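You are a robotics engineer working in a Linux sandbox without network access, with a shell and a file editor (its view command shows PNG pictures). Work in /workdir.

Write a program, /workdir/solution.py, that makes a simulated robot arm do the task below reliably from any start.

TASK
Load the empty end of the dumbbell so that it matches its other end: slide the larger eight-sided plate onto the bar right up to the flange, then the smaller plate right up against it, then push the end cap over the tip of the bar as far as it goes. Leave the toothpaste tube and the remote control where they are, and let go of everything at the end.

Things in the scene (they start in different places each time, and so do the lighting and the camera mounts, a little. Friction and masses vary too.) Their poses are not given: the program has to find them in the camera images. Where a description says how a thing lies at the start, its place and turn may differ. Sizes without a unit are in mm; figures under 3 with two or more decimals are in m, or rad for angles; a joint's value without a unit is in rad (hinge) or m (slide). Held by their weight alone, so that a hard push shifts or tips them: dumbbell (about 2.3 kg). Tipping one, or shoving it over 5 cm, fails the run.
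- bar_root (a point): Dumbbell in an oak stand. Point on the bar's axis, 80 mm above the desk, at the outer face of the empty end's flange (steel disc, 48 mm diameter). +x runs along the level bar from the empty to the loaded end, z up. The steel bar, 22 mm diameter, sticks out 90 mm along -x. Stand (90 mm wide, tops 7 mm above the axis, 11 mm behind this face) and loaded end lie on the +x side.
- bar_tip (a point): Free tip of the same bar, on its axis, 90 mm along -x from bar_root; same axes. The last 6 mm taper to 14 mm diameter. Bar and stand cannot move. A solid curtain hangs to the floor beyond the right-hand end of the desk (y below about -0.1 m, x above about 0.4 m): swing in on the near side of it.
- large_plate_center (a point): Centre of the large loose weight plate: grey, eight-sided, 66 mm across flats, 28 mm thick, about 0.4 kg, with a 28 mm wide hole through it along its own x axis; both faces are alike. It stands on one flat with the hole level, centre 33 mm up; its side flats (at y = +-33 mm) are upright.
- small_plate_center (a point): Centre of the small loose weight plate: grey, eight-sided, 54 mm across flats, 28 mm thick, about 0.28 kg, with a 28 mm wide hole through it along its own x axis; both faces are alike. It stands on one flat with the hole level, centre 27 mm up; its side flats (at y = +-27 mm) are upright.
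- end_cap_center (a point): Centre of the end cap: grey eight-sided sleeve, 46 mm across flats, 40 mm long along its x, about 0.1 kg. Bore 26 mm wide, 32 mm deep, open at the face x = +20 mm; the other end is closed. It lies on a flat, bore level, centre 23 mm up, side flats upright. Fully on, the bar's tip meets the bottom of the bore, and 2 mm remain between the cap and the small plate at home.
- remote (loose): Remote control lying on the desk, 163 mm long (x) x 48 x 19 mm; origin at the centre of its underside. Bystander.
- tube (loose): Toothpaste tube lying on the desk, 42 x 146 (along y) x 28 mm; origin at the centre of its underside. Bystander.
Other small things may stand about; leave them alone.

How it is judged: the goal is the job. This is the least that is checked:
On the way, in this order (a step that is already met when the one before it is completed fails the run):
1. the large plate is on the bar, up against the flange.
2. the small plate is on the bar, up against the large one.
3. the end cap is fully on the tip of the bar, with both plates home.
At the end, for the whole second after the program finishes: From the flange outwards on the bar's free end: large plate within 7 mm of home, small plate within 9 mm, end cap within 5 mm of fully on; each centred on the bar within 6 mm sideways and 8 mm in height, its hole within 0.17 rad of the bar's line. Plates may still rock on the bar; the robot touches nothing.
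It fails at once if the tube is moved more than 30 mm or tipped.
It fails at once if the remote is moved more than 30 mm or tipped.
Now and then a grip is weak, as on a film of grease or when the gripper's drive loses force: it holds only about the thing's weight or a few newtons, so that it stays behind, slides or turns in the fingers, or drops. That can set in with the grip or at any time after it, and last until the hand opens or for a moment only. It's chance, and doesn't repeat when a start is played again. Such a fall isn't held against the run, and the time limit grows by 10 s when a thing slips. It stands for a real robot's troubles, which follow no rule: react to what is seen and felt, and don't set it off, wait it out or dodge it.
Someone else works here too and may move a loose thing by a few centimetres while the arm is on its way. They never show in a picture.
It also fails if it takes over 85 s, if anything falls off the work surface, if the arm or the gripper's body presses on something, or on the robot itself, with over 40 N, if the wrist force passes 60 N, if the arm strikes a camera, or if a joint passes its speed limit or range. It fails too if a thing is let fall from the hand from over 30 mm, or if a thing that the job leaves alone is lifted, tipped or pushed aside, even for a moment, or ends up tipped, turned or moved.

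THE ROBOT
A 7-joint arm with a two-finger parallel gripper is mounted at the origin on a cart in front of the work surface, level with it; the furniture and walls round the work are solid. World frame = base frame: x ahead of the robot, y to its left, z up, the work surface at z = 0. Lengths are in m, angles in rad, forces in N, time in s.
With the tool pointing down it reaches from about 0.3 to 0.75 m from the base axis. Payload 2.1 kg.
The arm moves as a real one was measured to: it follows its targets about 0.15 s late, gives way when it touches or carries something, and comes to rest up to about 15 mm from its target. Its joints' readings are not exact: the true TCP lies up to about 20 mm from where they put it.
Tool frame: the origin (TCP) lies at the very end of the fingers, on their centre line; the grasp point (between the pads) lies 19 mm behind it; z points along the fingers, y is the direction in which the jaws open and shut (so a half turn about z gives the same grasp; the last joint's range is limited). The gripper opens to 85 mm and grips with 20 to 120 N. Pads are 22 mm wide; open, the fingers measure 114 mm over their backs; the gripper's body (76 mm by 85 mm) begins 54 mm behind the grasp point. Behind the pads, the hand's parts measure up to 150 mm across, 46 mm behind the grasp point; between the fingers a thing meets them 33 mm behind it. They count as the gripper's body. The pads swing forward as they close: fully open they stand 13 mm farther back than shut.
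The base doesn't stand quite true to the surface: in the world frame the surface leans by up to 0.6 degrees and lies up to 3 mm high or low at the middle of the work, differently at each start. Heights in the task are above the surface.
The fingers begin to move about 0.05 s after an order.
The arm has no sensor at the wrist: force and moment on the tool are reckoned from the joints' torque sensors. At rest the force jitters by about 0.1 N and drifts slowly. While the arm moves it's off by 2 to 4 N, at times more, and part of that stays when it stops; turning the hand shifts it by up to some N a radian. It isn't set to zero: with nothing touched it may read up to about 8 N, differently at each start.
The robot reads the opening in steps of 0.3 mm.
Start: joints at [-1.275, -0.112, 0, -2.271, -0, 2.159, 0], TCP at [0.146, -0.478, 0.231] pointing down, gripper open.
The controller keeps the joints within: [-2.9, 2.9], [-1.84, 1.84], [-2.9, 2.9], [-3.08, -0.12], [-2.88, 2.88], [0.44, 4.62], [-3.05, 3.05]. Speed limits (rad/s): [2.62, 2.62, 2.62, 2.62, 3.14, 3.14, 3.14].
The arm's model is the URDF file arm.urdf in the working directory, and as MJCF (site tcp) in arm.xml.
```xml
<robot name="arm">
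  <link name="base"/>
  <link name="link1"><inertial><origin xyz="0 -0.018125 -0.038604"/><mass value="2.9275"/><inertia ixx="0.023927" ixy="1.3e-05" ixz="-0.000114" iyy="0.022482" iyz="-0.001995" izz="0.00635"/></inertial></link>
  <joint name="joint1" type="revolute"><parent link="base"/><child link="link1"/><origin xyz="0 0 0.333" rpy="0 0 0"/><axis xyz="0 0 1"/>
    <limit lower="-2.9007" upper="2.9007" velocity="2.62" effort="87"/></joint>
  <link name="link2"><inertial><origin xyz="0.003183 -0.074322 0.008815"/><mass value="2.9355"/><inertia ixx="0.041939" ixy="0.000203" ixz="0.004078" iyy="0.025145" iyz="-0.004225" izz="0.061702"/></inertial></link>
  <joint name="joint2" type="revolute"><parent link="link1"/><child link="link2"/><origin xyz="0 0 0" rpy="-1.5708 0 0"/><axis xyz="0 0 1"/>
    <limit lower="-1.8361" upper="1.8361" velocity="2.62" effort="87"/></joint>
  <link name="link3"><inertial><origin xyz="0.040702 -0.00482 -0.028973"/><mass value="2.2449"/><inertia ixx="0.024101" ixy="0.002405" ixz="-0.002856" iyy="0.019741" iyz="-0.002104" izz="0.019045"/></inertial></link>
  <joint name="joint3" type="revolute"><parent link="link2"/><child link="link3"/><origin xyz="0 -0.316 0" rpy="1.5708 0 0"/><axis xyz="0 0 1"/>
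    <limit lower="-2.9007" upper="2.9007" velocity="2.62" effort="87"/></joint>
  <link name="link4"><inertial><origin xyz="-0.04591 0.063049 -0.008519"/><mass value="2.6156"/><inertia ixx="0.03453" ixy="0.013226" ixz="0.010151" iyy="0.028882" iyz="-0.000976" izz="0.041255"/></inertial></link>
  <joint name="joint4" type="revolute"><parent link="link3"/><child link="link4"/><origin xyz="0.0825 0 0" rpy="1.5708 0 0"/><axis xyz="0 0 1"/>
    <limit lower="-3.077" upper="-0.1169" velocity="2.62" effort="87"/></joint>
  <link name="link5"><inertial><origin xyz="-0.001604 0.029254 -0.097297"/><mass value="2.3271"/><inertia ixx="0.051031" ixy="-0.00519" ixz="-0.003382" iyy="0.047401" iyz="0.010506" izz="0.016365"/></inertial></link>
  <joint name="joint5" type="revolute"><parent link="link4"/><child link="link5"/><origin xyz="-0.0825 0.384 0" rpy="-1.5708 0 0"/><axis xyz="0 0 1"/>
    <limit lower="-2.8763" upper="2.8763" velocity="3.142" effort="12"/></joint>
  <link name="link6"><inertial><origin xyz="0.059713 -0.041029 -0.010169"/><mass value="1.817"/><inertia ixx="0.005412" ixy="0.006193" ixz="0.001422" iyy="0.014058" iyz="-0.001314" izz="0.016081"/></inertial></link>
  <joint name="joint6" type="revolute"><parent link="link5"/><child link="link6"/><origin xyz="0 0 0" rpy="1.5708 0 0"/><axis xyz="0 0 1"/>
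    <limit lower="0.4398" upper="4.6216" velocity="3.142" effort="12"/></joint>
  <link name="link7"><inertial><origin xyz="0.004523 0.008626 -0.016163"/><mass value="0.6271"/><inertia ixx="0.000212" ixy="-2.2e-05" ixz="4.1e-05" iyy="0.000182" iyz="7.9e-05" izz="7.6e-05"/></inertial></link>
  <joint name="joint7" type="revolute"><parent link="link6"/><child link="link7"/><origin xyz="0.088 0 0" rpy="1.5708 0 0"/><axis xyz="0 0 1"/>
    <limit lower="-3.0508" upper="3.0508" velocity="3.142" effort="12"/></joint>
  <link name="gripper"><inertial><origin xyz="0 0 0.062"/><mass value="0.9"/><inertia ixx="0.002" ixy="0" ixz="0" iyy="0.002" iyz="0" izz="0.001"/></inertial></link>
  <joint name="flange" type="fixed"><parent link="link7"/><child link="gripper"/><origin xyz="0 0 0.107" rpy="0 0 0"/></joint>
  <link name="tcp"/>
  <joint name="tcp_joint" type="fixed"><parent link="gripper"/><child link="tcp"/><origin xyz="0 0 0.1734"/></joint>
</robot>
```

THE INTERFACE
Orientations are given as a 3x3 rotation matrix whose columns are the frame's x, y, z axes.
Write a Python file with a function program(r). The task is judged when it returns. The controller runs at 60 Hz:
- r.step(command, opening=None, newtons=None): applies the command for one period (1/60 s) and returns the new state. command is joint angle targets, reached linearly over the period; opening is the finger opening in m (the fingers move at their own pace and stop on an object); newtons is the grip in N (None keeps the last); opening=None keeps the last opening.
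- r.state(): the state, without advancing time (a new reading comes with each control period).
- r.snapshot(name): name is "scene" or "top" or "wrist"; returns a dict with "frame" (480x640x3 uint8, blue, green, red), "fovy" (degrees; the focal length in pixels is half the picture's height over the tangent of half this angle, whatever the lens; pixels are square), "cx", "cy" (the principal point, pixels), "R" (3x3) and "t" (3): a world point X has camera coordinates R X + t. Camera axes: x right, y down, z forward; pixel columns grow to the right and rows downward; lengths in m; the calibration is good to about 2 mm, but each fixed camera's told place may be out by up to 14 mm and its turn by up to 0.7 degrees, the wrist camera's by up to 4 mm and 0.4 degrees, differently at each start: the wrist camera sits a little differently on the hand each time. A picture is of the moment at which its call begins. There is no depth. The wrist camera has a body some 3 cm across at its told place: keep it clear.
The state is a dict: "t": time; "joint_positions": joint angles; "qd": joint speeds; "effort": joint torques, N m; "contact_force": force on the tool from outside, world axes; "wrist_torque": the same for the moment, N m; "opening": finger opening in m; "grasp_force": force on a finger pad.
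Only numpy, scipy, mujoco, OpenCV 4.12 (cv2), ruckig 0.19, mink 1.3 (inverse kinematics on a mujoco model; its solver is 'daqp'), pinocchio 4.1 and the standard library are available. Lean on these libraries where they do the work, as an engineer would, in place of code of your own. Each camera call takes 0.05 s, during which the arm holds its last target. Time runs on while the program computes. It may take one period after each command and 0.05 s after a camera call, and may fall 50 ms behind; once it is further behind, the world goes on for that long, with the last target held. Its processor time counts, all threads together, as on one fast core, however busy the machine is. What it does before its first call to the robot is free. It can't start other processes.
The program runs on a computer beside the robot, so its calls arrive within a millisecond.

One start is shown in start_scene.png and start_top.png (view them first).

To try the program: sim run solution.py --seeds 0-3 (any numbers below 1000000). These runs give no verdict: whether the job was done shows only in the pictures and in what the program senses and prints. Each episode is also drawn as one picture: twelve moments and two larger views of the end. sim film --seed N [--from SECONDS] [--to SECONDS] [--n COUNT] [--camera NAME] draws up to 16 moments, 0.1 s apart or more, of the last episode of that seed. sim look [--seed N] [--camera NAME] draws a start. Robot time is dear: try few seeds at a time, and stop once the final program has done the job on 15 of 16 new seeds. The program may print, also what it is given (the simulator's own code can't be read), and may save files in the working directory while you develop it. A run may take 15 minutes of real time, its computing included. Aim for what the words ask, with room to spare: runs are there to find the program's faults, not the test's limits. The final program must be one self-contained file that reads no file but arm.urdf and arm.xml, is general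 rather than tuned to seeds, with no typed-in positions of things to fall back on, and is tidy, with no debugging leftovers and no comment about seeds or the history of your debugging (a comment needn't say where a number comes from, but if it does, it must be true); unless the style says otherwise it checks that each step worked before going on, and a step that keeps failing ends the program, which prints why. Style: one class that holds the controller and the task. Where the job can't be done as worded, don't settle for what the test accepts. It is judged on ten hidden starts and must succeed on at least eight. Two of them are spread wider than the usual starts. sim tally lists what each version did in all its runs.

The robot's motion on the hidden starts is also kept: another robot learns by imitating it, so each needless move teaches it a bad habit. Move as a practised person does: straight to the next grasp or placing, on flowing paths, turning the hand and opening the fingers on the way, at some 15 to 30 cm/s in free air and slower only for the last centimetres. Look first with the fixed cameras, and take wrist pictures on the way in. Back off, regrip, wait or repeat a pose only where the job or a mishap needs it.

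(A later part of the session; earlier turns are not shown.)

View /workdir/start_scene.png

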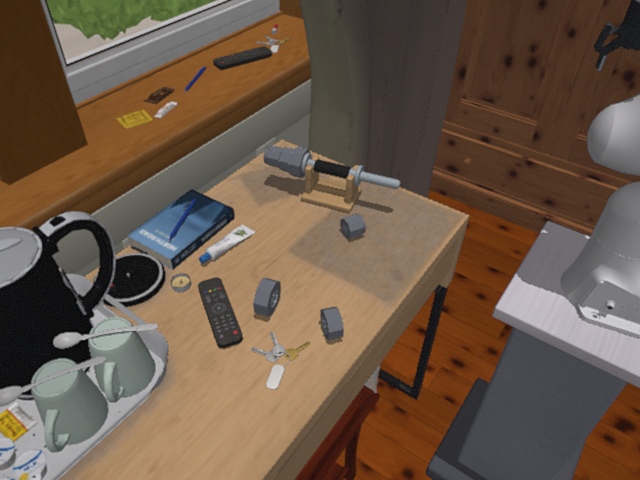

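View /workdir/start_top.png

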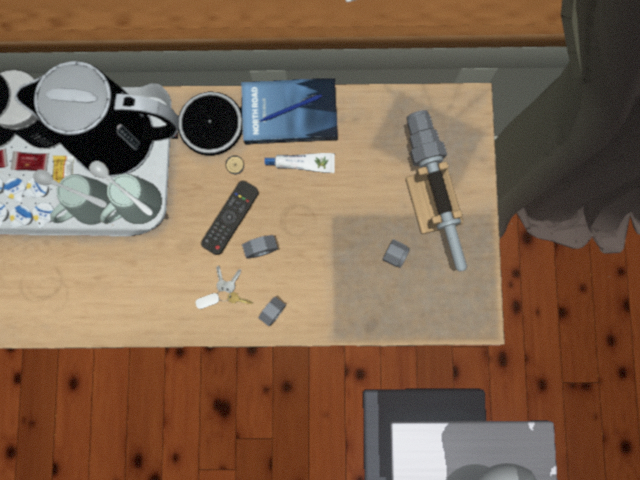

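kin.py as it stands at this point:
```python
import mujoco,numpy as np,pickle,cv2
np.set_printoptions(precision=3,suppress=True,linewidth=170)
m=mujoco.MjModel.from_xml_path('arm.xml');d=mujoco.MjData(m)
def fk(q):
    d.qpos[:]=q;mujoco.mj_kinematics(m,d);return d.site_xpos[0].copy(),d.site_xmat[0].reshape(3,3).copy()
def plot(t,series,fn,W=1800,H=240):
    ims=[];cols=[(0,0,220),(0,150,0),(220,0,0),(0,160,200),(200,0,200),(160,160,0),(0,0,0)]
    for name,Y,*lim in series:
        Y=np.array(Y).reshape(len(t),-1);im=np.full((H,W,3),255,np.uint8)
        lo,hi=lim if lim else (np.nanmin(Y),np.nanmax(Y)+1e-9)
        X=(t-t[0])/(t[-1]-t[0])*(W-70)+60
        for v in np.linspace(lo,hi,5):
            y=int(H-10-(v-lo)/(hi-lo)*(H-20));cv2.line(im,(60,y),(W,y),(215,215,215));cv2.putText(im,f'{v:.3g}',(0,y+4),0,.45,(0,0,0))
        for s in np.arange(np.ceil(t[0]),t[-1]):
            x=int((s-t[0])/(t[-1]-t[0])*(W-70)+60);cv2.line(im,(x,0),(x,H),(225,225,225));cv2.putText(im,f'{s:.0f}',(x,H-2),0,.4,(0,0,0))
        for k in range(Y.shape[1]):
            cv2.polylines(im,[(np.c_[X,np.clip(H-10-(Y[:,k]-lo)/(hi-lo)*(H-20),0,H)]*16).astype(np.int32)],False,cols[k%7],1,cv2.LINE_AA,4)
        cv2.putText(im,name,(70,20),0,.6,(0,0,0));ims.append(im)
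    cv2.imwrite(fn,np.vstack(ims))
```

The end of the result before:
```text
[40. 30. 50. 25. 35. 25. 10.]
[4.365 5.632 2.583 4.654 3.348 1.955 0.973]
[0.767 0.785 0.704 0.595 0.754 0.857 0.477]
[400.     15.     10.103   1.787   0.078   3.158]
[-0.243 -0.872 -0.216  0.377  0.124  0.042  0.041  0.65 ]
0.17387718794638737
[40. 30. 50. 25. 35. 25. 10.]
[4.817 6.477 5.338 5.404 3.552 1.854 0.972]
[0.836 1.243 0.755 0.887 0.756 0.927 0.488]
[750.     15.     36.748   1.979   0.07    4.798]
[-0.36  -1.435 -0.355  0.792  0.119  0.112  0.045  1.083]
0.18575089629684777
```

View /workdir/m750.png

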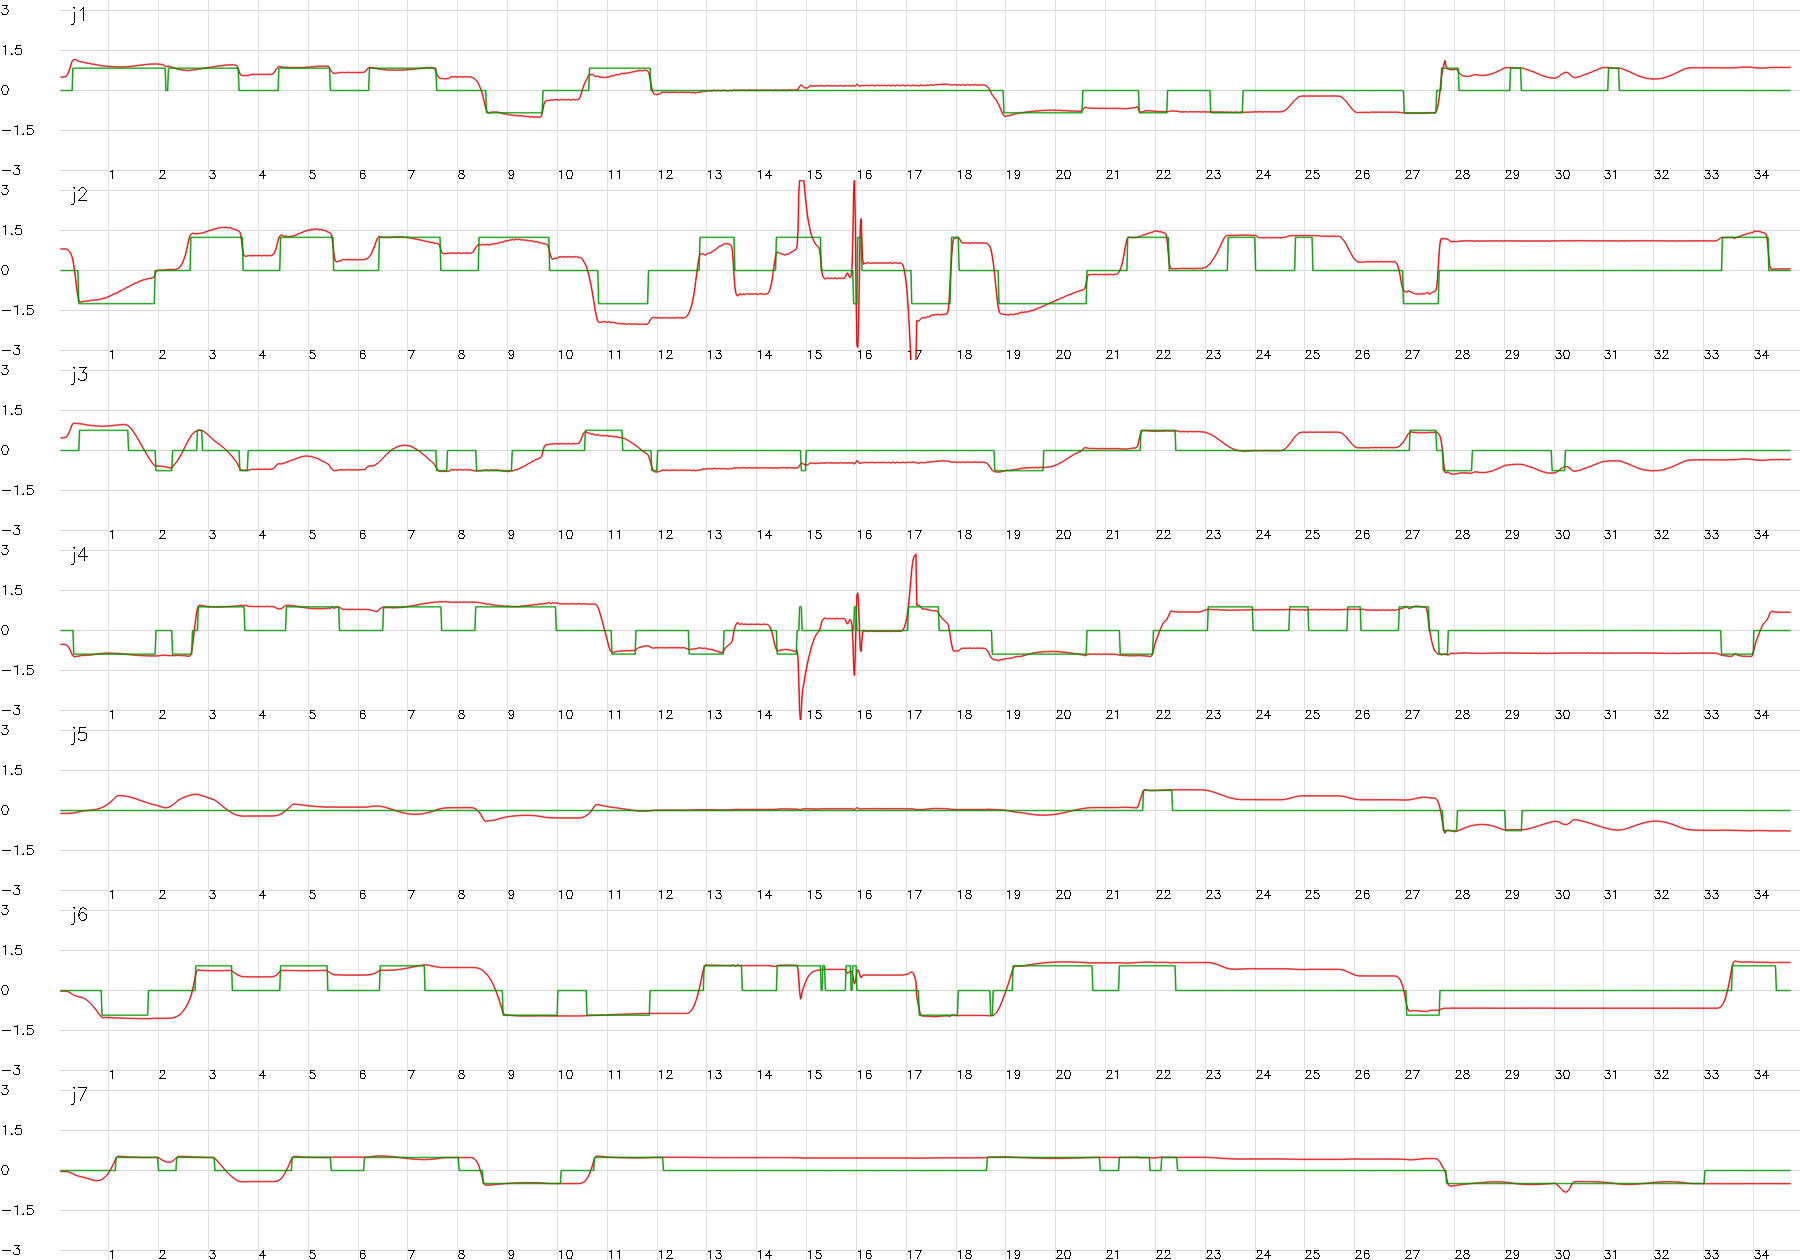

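```bash
cd /workdir; python -c "
import cv2,numpy as np,pickle
log,pics=pickle.load(open('data/p_0.pkl','rb'))
Z=lambda i,x,y,w,h,k:cv2.resize(np.clip(255*(pics[i][0]['frame'][y:y+h,x:x+w]/255.)**.7,0,255).astype(np.uint8),None,fx=k,fy=k,interpolation=cv2.INTER_CUBIC)
a=np.hstack([Z(15,130,230,320,220,3),Z(5,210,200,192,132,5)])
b=np.hstack([Z(3,210,190,192,132,5),Z(1,130,170,320,220,3)])
cv2.imwrite('m.png',np.vstack([a,b]))
ims=[pickle.load(open(f'data/s_{i}.pkl','rb'))['wrist']['frame'][270:440,40:520] for i in range(24)]
cv2.imwrite('m2.png',np.vstack([np.hstack(ims[i*4:i*4+4]) for i in range(6)]))
f=pics[1][0]['frame'].astype(float)
xs=np.arange(10,630,10);ys=[]
for x in xs:
  p=f[15:60,x-3:x+4,1].mean(1);g=np.diff(p);k=g.argmax();ys.append(15+k+(g[k+1]-g[k-1])/2/(2*g[k]-g[k-1]-g[k+1]))
c=np.polyfit(xs-320,ys,2);print(c,(ys-np.polyval(c,xs-320)).round(1))
print(pics[15][0]['frame'][60,210:245],pics[15][0]['frame'][60,290:320])
"
```

View /workdir/m.png

View /workdir/m2.png

```text
[1.77783406e-05 2.58526078e-02 3.20127810e+01] [-0.2 -0.5 -0.5 -0.2  0.3 -0.1 -0.1  0.2  0.5  0.2  0.2  0.5  0.8  0.4
  0.4  0.7  0.8  0.6  0.6  0.9  1.   1.   1.   0.9  1.1  1.1 -8.  -8.2
 -9.1  0.8  0.8  0.8  0.9  0.8  0.9  1.3  1.1  0.8  0.9  1.1  0.9  0.6
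  0.6  1.   0.7  0.3  0.4  0.8  0.4 -0.  -0.   0.5  0.1 -0.2 -0.2  0.2
 -0.3 -0.6 -0.6 -0.1 -0.5 -0.8]
[[144 187 220]
 [147 187 218]
 [140 185 218]
 [139 184 217]
 [140 184 219]
 [144 186 222]
 [143 187 224]
 [144 188 223]
 [142 183 220]
 [144 187 224]
 [143 187 225]
 [144 184 217]
 [157 175 195]
 [185 182 181]
 [204 195 192]
 [210 202 201]
 [212 206 204]
 [217 210 207]
 [214 205 204]
 [217 211 208]
 [220 212 212]
 [224 216 214]
 [226 219 217]
 [229 224 221]
 [229 225 222]
 [231 227 226]
 [234 229 227]
 [232 229 226]
 [235 231 229]
 [233 229 227]
 [234 230 229]
 [236 232 229]
 [236 233 230]
 [238 233 232]
 [237 233 231]] [[170 163 162]
 [168 162 160]
 [161 155 155]
 [163 154 153]
 [154 147 148]
 [147 139 141]
 [148 143 139]
 [140 137 134]
 [134 127 126]
 [124 120 119]
 [120 118 114]
 [120 114 113]
 [109 101 101]
 [100 101 102]
 [ 80  89 101]
 [ 72  87 102]
 [ 64  83 100]
 [ 70  85 101]
 [ 65  84 100]
 [ 67  82 101]
 [ 64  85  98]
 [ 68  83 102]
 [ 71  88 101]
 [ 70  82  98]
 [ 69  84 102]
 [ 68  85  98]
 [ 73  85 102]
 [ 68  86 102]
 [ 68  84 102]
 [ 67  84  98]]
```

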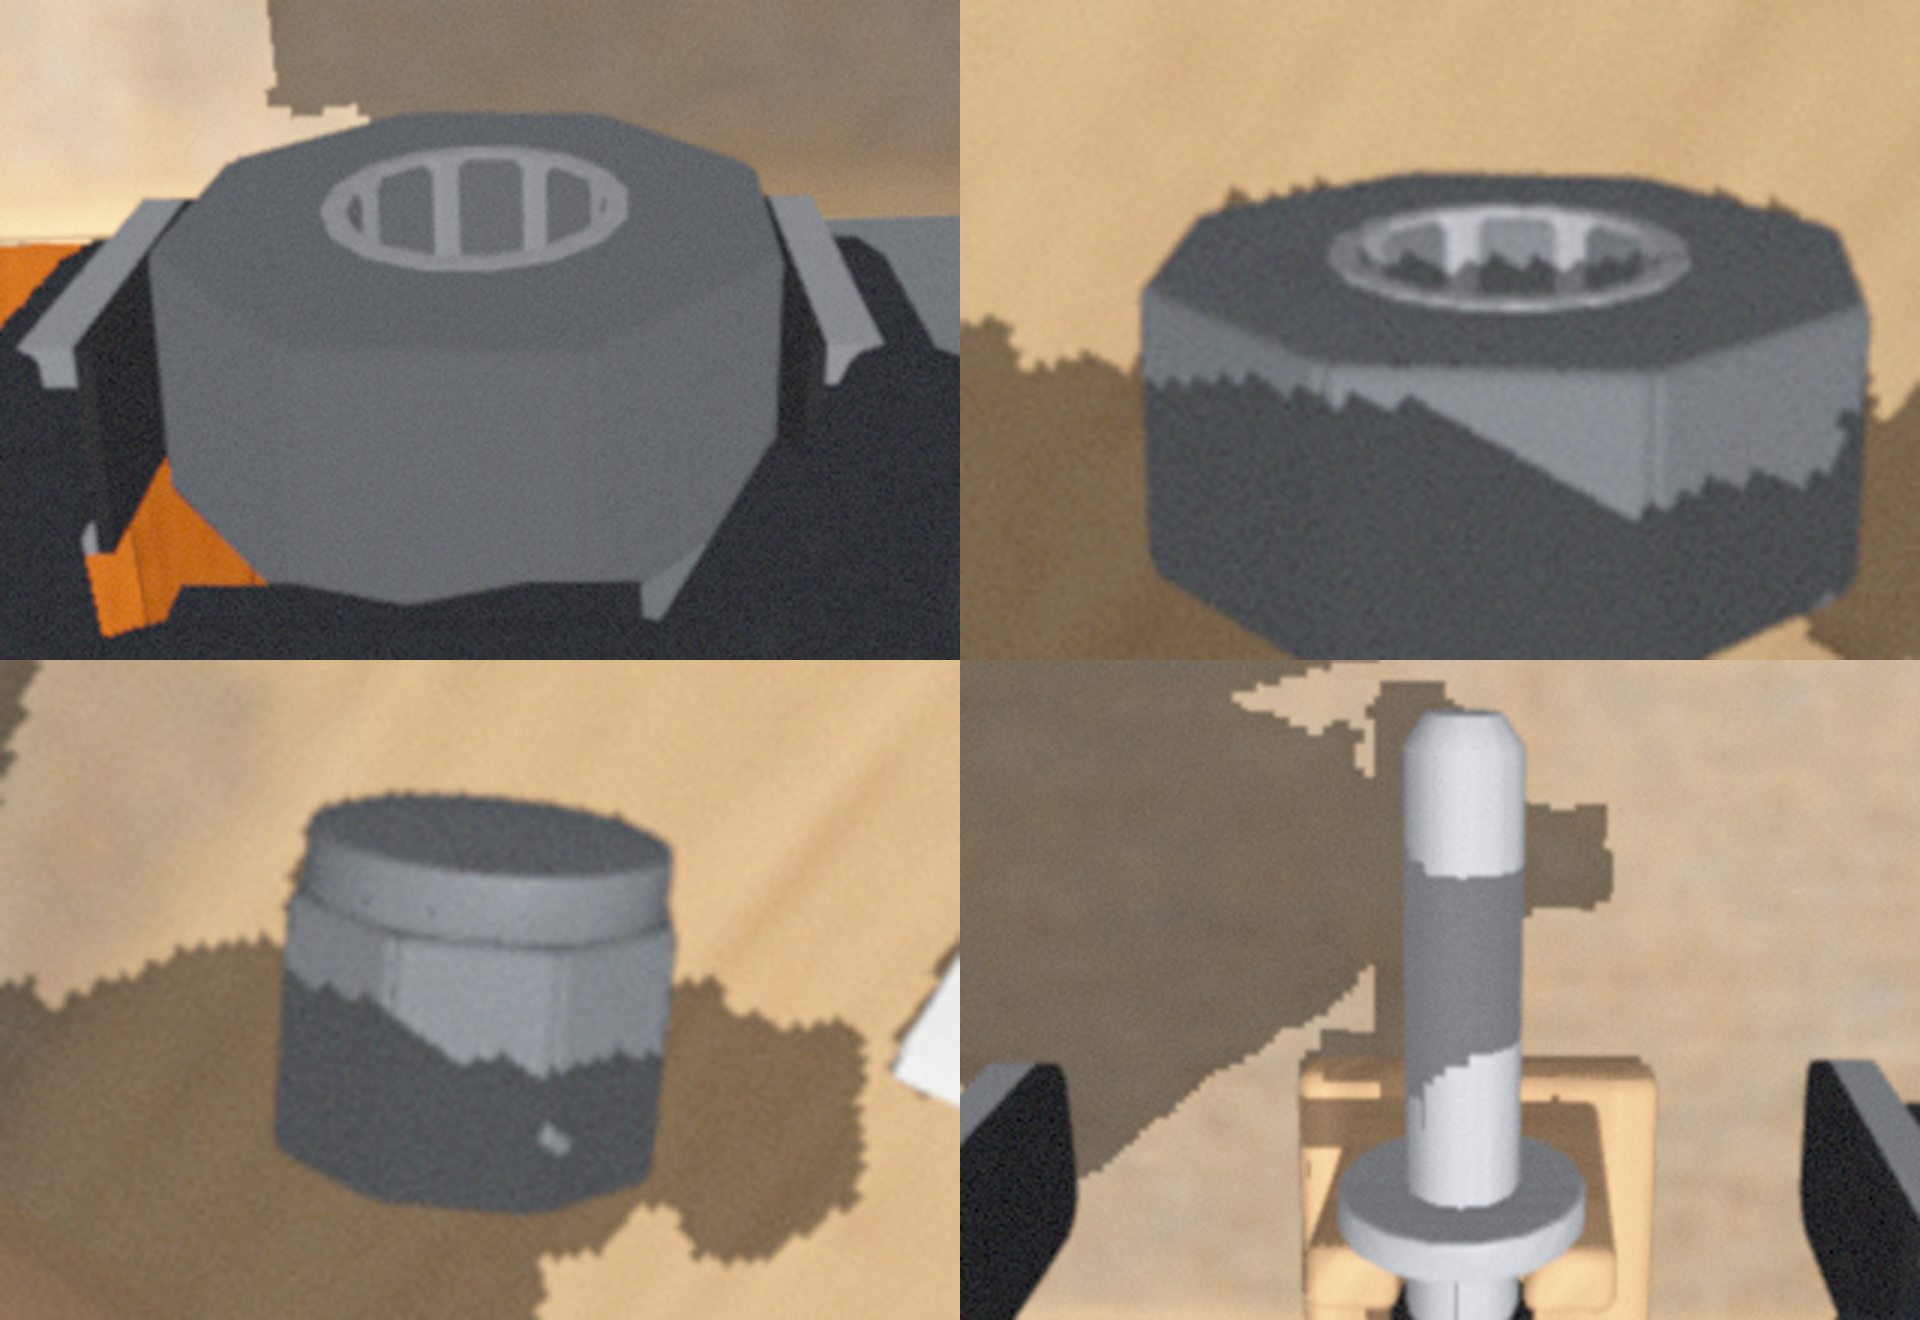

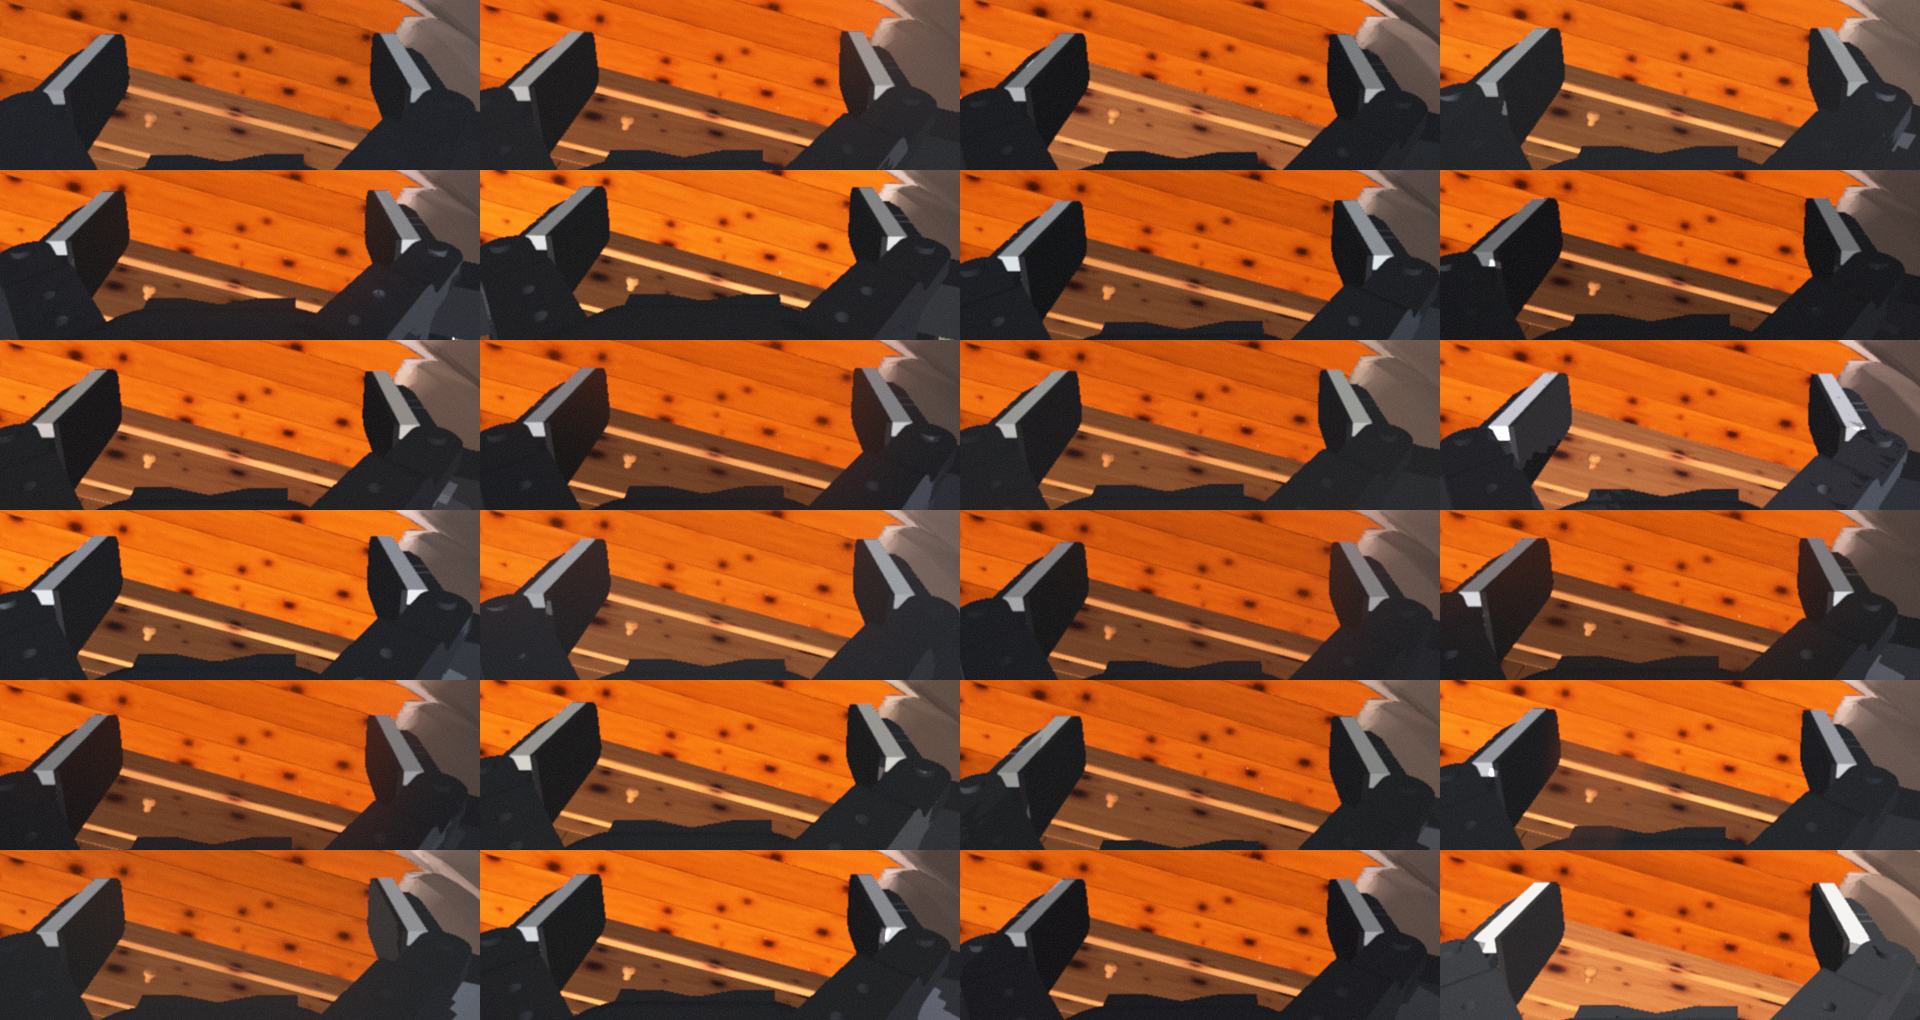

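```bash
cd /workdir; cat > vis.py <<'E'
from types import SimpleNamespace

import cv2
import numpy as np
from scipy.spatial.transform import Rotation

cv2.setNumThreads(1)

UP = np.array([0.0, 0.0, 1.0])
BAR_HEIGHT, BAR_LENGTH = 0.080, 0.090
RIM_RADIUS = 0.016


def turn(axes, *angles):
    """Rotation matrix from angles about the named moving axes."""
    return Rotation.from_euler(axes.upper(), angles if len(angles) > 1 else angles[0]).as_matrix()


def pose(p, R=np.eye(3)):
    T = np.eye(4)
    T[:3, :3], T[:3, 3] = R, p
    return T


def apply(T, points):
    return points @ T[:3, :3].T + T[:3, 3]


def heading(T):
    return np.arctan2(T[1, 0], T[0, 0])


def wrap(angle, period=2 * np.pi):
    return (angle + period / 2) % period - period / 2


def circle(x, radius, sides=24):
    a = (np.arange(sides) + 0.5) * 2 * np.pi / sides
    return np.c_[np.full(sides, x), radius * np.cos(a), radius * np.sin(a)]


def prism(x0, x1, width, bevel=0.0007):
    """Eight-sided prism along x, `width` across flats, with bevelled ends."""
    rings = ((x0, bevel), (x0 + bevel, 0), (x1 - bevel, 0), (x1, bevel))
    return np.vstack([circle(x, (width / 2 - b) / np.cos(np.pi / 8), 8) for x, b in rings])


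def box(xs, ys, zs):
    return np.array([(x, y, z) for x in xs for y in ys for z in zs])


LARGE = [prism(-0.014, 0.014, 0.066)]
SMALL = [prism(-0.014, 0.014, 0.054)]
CAP = [prism(-0.012, 0.020, 0.046), np.vstack([circle(-0.020, 0.022), circle(-0.012, 0.0225)])]
BAR = [np.vstack([circle(0, 0.007), circle(0.006, 0.011), circle(BAR_LENGTH, 0.011)]),
       np.vstack([circle(BAR_LENGTH, 0.024), circle(BAR_LENGTH + 0.008, 0.024)])]


def make_view(shot, T=None):
    """A picture prepared for measuring. T maps the working frame to the camera's."""
    image = shot["frame"].astype(np.float32)
    blue, _, red = cv2.split(cv2.GaussianBlur(image, (3, 3), 0.7))
    return SimpleNamespace(
        image=image, warmth=(red - blue) / (red + blue + 10),
        hidden=np.zeros(image.shape[:2], np.uint8),
        T=pose(shot["t"], shot["R"]) if T is None else T,
        f=image.shape[0] / 2 / np.tan(np.radians(shot["fovy"]) / 2),
        centre=np.array([shot["cx"], shot["cy"]]))


def project(view, points):
    c = apply(view.T, points)
    return view.f * c[..., :2] / np.maximum(c[..., 2:], 0.01) + view.centre


def unproject(view, pixel, height):
    camera = np.linalg.inv(view.T)
    ray = camera[:3, :3] @ np.r_[(pixel - view.centre) / view.f, 1]
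    return camera[:3, 3] + ray * (height - camera[2, 3]) / ray[2]


def sample(image, pixels, outside=0):
    return cv2.remap(image, pixels.astype(np.float32), None, cv2.INTER_LINEAR,
                     borderMode=cv2.BORDER_CONSTANT, borderValue=outside)


def paint(mask, pixels, value=1):
    cv2.fillConvexPoly(mask, cv2.convexHull((pixels * 16).astype(np.int32)), value, shift=4)


def outline(view, shape, T, count=70):
    """Points along the visible outline of a union of convex pieces, and outward image normals."""
    hulls = []
    for piece in shape:
        corners = apply(T, piece)
        pixels = project(view, corners)
        order = cv2.convexHull(pixels.astype(np.float32), returnPoints=False)[:, 0]
        hulls.append((corners[order], pixels[order]))
    points, normals = [], []
    edges = [np.roll(pixels, -1, 0) - pixels for _, pixels in hulls]
    lengths = [np.linalg.norm(e, axis=1) + 1e-9 for e in edges]
    outward = [e[:, ::-1] * [1, -1] / n[:, None] for e, n in zip(edges, lengths)]
    spacing = sum(n.sum() for n in lengths) / count
    for i, (corners, _) in enumerate(hulls):
        ends = np.cumsum(lengths[i])
        along = np.arange(spacing / 2, ends[-1], spacing)
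        k = np.searchsorted(ends, along)
        share = ((ends[k] - along) / lengths[i][k])[:, None]
        found = corners[k] * share + corners[(k + 1) % len(corners)] * (1 - share)
        keep = np.ones(len(k), bool)
        for j, (_, other) in enumerate(hulls):
            if j != i:
                keep &= ((project(view, found)[:, None] - other) * outward[j]).sum(2).max(1) > 0.5
        points.append(found[keep])
        normals.append(outward[i][k][keep])
    return np.vstack(points), np.vstack(normals)


def rim(view, T, face):
    """Points round the bright rim of a hole in the face at x = `face`, and outward image normals."""
    corners = circle(face, RIM_RADIUS, 12)
    points = apply(T, np.stack([corners + s * (np.roll(corners, -1, 0) - corners)
                                for s in (0.2, 0.5, 0.8)], 1))
    pixels = project(view, points)
    normals = (pixels[:, 2] - pixels[:, 0])[:, ::-1] * [1, -1]
    normals *= np.sign(((pixels[:, 1] - pixels.mean((0, 1))) * normals).sum(1))[:, None]
    normals /= np.linalg.norm(normals, axis=1, keepdims=True) + 1e-9
    return points.reshape(-1, 3), np.repeat(normals, 3, 0)


def find_edges(view, points, normals, reach, bright):
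    """Distance in pixels along each normal to an edge; also which points are in sight and which found one.

    The edge is a step from grey to the warm colour of wood, or from bright to dark if `bright`.
    """
    steps = np.arange(-reach - 3, reach + 4)
    pixels = project(view, points)[:, None] + steps[:, None] * normals[:, None]
    middle = reach + 3
    in_sight = sample(view.hidden, pixels[:, [middle - 3, middle + 3]], 1).max(1) == 0
    colour = sample(view.image, pixels)
    if bright:
        level = -np.log(colour.sum(2) + 30) * 0.4
    else:
        level = np.minimum(sample(view.warmth, pixels, -1), 0.2)
    rise = (level[:, 5:-1] + level[:, 4:-2] - level[:, 2:-4] - level[:, 1:-5]) / 2
    rise[sample(view.hidden, pixels[:, 3:-3], 1) > 0] = 0
    k = np.argmax(rise * (1 - 0.3 * np.abs(steps[3:-3]) / reach), 1)
    rows = np.arange(len(k))
    near = colour[rows[:, None], k[:, None] + np.arange(1, 6)]
    if not bright:  # keep only the part of the colour that a shadow beside the edge cannot imitate
        inner = near[:, :1].sum(2, keepdims=True) + 1e-3
        near = (near - near[:, :1] * near.sum(2, keepdims=True) / inner) @ [-1, 0, 1]
    else:
        near = -near.sum(2)
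    share = np.clip((near - near[:, :1]) / np.maximum(near[:, 4:] - near[:, :1], 1e-3), 0, 1)
    distance = steps[k + 3] + 1.5 - share[:, 1:4].sum(1)
    return distance, in_sight, in_sight & (rise[rows, k] > 0.045)


def fit(view, features, T, covariance, reaches=(8, 4, 3)):
    """Fit a pose to the picture's edges, given its prior (shift and turn, in the working frame's axes).

    `features(T)` lists (points, normals, bright). Returns the pose, its covariance and, for each
    feature, how many of its points are in sight and what share of those lie on an edge.
    """
    prior, start = np.linalg.inv(covariance), T
    change = np.zeros(6)
    for reach in reaches:
        rows, gaps, groups = [], [], []
        for points, normals, bright in features(T):
            distance, in_sight, found = find_edges(view, points, normals, reach, bright)
            c = apply(view.T, points)
            slope = np.c_[normals, -(normals * c[:, :2]).sum(1) / c[:, 2]] * view.f / c[:, 2:]
            slope = slope @ view.T[:3, :3]
            rows.append(np.c_[slope, np.cross(points - T[:3, 3], slope)][found])
            gaps.append(distance[found])
            groups.append((in_sight.sum(), found.sum()))
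        J = np.vstack(rows)
        gap = np.concatenate(gaps) + J @ change
        for scale in (reach, reach / 2, reach / 4, reach / 4):
            weight = 0.5 / (1 + ((gap - J @ change) / scale) ** 2) ** 2
            information = prior + J.T @ (J * weight[:, None])
            change = np.linalg.solve(information, J.T @ (gap * weight))
        T = pose(start[:3, 3] + change[:3], Rotation.from_rotvec(change[3:]).as_matrix() @ start[:3, :3])
    good = np.split(np.abs(gap - J @ change) < 1.0, np.cumsum([n for _, n in groups])[:-1])
    return SimpleNamespace(T=T, covariance=np.linalg.inv(information), seen=[n for n, _ in groups],
                           support=[g.sum() / max(n, 1) for g, (n, _) in zip(good, groups)])


def search(view, shape, poses, radius):
    """Best match of a grey shape within `radius` of one of the given poses: (score, pose)."""
    p = poses[0][:3, 3]
    depth = apply(view.T, p)[2]
    shrink = max(1, round(0.002 * view.f / depth))
    grey = np.clip((0.075 - view.warmth) / 0.045, -1, 1) * (1 - view.hidden)
    band = max(2, round(0.005 * view.f / depth / shrink))
    reach = int(radius * view.f / depth / shrink) + 1
    outlines = [[project(view, apply(T, piece)) for piece in shape] for T in poses]
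    everything = np.vstack([piece for pieces in outlines for piece in pieces])
    corner = np.floor(everything.min(0)) - (band + 1) * shrink
    size = np.ceil((everything.max(0) - corner) / shrink).astype(int) + band + 2
    if size.max() > 400:
        return 0.0, poses[0]
    origin = corner - reach * shrink
    window = cv2.warpAffine(cv2.blur(grey, (shrink, shrink)), np.c_[np.eye(2) * shrink, origin],
                            size + 2 * reach, flags=cv2.WARP_INVERSE_MAP | cv2.INTER_LINEAR)
    best = (0.0, poses[0])
    for T, pieces in zip(poses, outlines):
        inside = np.zeros(size[::-1], np.float32)
        for piece in pieces:
            paint(inside, (piece - corner) / shrink)
        inside = cv2.blur(inside, (3, 3)) > 0.7
        around = cv2.dilate(inside.astype(np.float32), np.ones((2 * band + 1,) * 2)) - inside
        template = (inside / max(inside.sum(), 1) - around / max(around.sum(), 1)).astype(np.float32)
        _, score, _, at = cv2.minMaxLoc(cv2.matchTemplate(window, template / 2, cv2.TM_CCORR))
        if score > best[0]:
            pixel = project(view, T[:3, 3]) + (np.array(at) - reach) * shrink
            best = (score, pose(unproject(view, pixel, T[2, 3]), T[:3, :3]))
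    return best


def spread(*deviations):
    return np.diag(np.square(deviations))
E
cat > t6.py <<'E'
from kin import *
from vis import *
import time
def draw(im,view,feats):
    for pts,n,b in feats:
        for p in project(view,pts): cv2.circle(im,tuple((p*16).astype(int)),12,(0,255,0) if not b else (0,0,255),-1,cv2.LINE_AA,4)
log,pics=pickle.load(open('data/p_0.pkl','rb'))
ims=[]
init={'L':(LARGE,pose([.51,.396,.033],turn('z',-1.07))),'S':(SMALL,pose([.431,.282,.027],turn('z',-1.5))),'C':(CAP,pose([.61,.26,.023],turn('z',-.9))),'B':(BAR,pose([.40,.147,.08]))}
for i,(w,s) in enumerate(pics):
    v=make_view(w);v.hidden[415:]=1
    for q in ([[172,298],[172,480],[0,480],[0,340],[130,298]],[[408,298],[408,480],[640,480],[640,340],[460,298]]): paint(v.hidden,np.array(q))
    im=w['frame'].copy();H=pose(*fk(s['joint_positions']))
    if i>=7:
        vh=make_view(w,v.T@H);vh.hidden[415:]=1
        f=lambda T:[(*outline(vh,LARGE,T),False),(*rim(vh,T,-.014),True)]
        r=fit(vh,f,pose([0,0,-.008]),spread(.005,.005,.005,.005,.1,.005),(14,8,4,3));print(i,'held',r.T[:3,3]*1000,Rotation.from_matrix(r.T[:3,:3]).as_rotvec(),r.seen,np.array(r.support),np.sqrt(np.diag(r.covariance))*1000);draw(im,vh,f(r.T))
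        v.hidden[260:]=1
    for k,(sh,T) in init.items():
        u=project(v,T[:3,3])
        if not(0<u[0]<640 and 0<u[1]<400) or (k=='L' and i>=7): continue
        t0=time.time()
        sc,T1=search(v,sh,[T] if k=='B' else [pose(T[:3,3],T[:3,:3]@turn('z',a)) for a in np.arange(12)*np.pi/12],.04)
        t1=time.time()
        f=lambda T:[(*outline(v,sh,T),False)]
        r=fit(v,f,T1,spread(.02,.02,.02,*((.015,.015) if k=='B' else (.005,.005)),.2))
        print(i,k,round(sc,2),r.T[:3,3]*1000,Rotation.from_matrix(r.T[:3,:3]).as_rotvec(),r.seen,np.array(r.support),np.sqrt(np.diag(r.covariance))*1000,round((t1-t0)*1000),round((time.time()-t1)*1000));draw(im,v,f(r.T))
    ims.append(im)
ims=[ims[i] for i in (0,1,2,3,5,6,7,9,15)]
cv2.imwrite('m.png',np.vstack([np.hstack(ims[i*3:i*3+3]) for i in range(3)]))
E
python t6.py
```

View /workdir/m.png

```text
0 S 0.9 [442.511 281.455  30.514] [-0.001 -0.001 -1.453] [np.int64(70)] [0.986] [ 0.797  1.286  2.154  4.857  4.967 21.119] 18 5
0 B 0.62 [410.41  142.489  88.402] [-0.    -0.002  0.007] [np.int64(39)] [0.795] [ 1.067  0.667  2.737 14.992 14.694  9.624] 2 5
1 S 0.85 [440.619 283.134  31.816] [-0.001 -0.002 -1.452] [np.int64(70)] [1.] [ 0.369  0.705  1.404  4.751  4.943 14.85 ] 7 4
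1 B 0.64 [408.945 144.759  89.956] [ 0.    -0.001  0.005] [np.int64(56)] [0.821] [ 0.474  0.284  1.482 14.935 14.353  5.136] 2 5
2 L 0.69 [518.627 398.227  44.583] [-0.    -0.001 -1.053] [np.int64(53)] [1.] [0.434 0.257 0.954 4.767 4.921 7.147] 12 4
2 S 0.81 [440.039 282.342  35.387] [-0.    -0.001 -1.456] [np.int64(70)] [1.] [ 0.174  0.348  1.078  4.513  4.948 11.311] 5 4
2 C 0.59 [625.964 257.932  30.551] [0.    0.    2.061] [np.int64(18)] [0.778] [ 4.48   2.053  6.908  4.996  4.993 58.869] 13 5
3 S 0.62 [437.484 278.125  28.115] [ 0.     0.    -1.465] [np.int64(41)] [1.] [ 1.265  0.553  2.842  4.886  4.993 13.191] 11 4
3 C 0.82 [621.058 254.765  31.005] [-0.     0.     2.134] [np.int64(44)] [0.795] [ 0.435  0.545  1.722  4.96   4.974 25.112] 6 5
4 L 0.68 [520.558 395.042  41.398] [-0.002 -0.003 -1.059] [np.int64(70)] [1.] [ 0.272  0.43   1.321  4.631  4.87  10.088] 12 4
4 S 0.29 [439.656 276.286  27.748] [-0.    -0.    -1.443] [np.int64(21)] [1.] [ 4.101  8.666 14.323  4.989  4.986 55.819] 11 5
5 L 0.59 [518.643 396.415  43.239] [-0.004  0.001  2.084] [np.int64(70)] [0.971] [0.197 0.283 0.649 4.47  4.825 8.729] 13 4
5 S 0.23 [446.026 304.294  27.   ] [ 0.     0.    -1.238] [np.int64(26)] [0.] [ 20.  20.  20.   5.   5. 200.] 13 4
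6 L 0.6 [516.436 395.871  44.349] [ 0.    -0.    -1.054] [np.int64(42)] [0.548] [ 0.181  0.466  0.765  4.929  4.96  12.322] 16 4
7 held [  1.079  -1.849 -18.27 ] [0.    0.067 0.   ] [np.int64(53), np.int64(36)] [0.377 0.278] [ 0.55   0.391  0.961  4.982 14.761  4.727]
8 held [  1.536  -1.976 -17.462] [ 0.     0.056 -0.   ] [np.int64(53), np.int64(36)] [0.396 0.278] [ 0.422  0.222  0.625  4.927 12.74   4.655]
8 S 0.11 [386.717 286.785  27.   ] [ 0.     0.    -1.238] [np.int64(16)] [0.] [ 20.  20.  20.   5.   5. 200.] 12 6
9 held [  3.114  -1.914 -11.189] [0.    0.085 0.   ] [np.int64(57), np.int64(36)] [0.158 0.444] [ 0.621  0.334  1.683  4.986 22.74   4.879]
9 B 0.48 [397.926 144.943  88.766] [-0.    -0.001  0.003] [np.int64(31)] [0.71] [20.     0.502  2.322 15.    14.907  8.608] 4 8
10 held [  2.684  -1.818 -12.574] [0.   0.08 0.  ] [np.int64(56), np.int64(36)] [0.321 0.472] [ 0.585  0.287  1.485  4.98  10.635  4.692]
10 B 0.26 [365.757 145.875  90.078] [ 0.    -0.     0.007] [np.int64(30)] [0.4] [20.     0.737  1.547 15.    14.905 12.185] 4 8
11 held [  0.779  -1.52  -17.817] [ 0.    0.08 -0.  ] [np.int64(54), np.int64(36)] [0.352 0.417] [ 0.406  0.247  0.745  4.962 12.631  4.79 ]
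11 B 0.33 [375.942 145.827  89.947] [ 0.    -0.002  0.006] [np.int64(34)] [0.5] [ 0.731  0.557  1.453 14.993 14.29   9.315] 4 6
12 held [  3.036  -2.096 -11.727] [0.    0.077 0.   ] [np.int64(57), np.int64(36)] [0.333 0.417] [ 0.564  0.281  1.603  4.977 12.136  4.774]
12 B 0.34 [376.216 145.793  89.953] [ 0.    -0.001  0.006] [np.int64(31)] [0.516] [20.     0.499  1.423 15.    14.82   8.624] 3 5
13 held [  1.974  -1.879 -14.386] [0.    0.083 0.   ] [np.int64(55), np.int64(36)] [0.309 0.444] [ 0.483  0.297  1.255  4.98  11.66   4.79 ]
13 B 0.35 [374.995 145.731  89.921] [ 0.    -0.001  0.007] [np.int64(34)] [0.471] [ 0.794  0.573  1.488 15.    14.839  9.697] 3 5
14 held [ 3.627 -1.652 -9.809] [ 0.     0.084 -0.   ] [np.int64(58), np.int64(36)] [0.293 0.444] [ 0.81   0.465  2.11   4.976 11.658  4.73 ]
14 S 0.68 [436.869 285.53   36.466] [ 0.    -0.001 -1.454] [np.int64(55)] [1.] [ 0.19   0.65   1.063  4.885  4.901 14.568] 14 4
14 B 0.42 [381.77  144.982  92.205] [-0.    -0.001  0.01 ] [np.int64(39)] [0.59] [ 0.934  0.536  2.395 14.999 14.903  8.418] 3 7
15 held [  3.181  -2.085 -11.356] [0.    0.076 0.   ] [np.int64(57), np.int64(36)] [0.333 0.417] [ 0.564  0.291  1.592  4.977 11.991  4.818]
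15 B 0.2 [372.007 145.663  90.698] [ 0.    -0.001  0.015] [np.int64(27)] [0.444] [19.998  0.732  1.464 15.    14.894 12.605] 3 5
```

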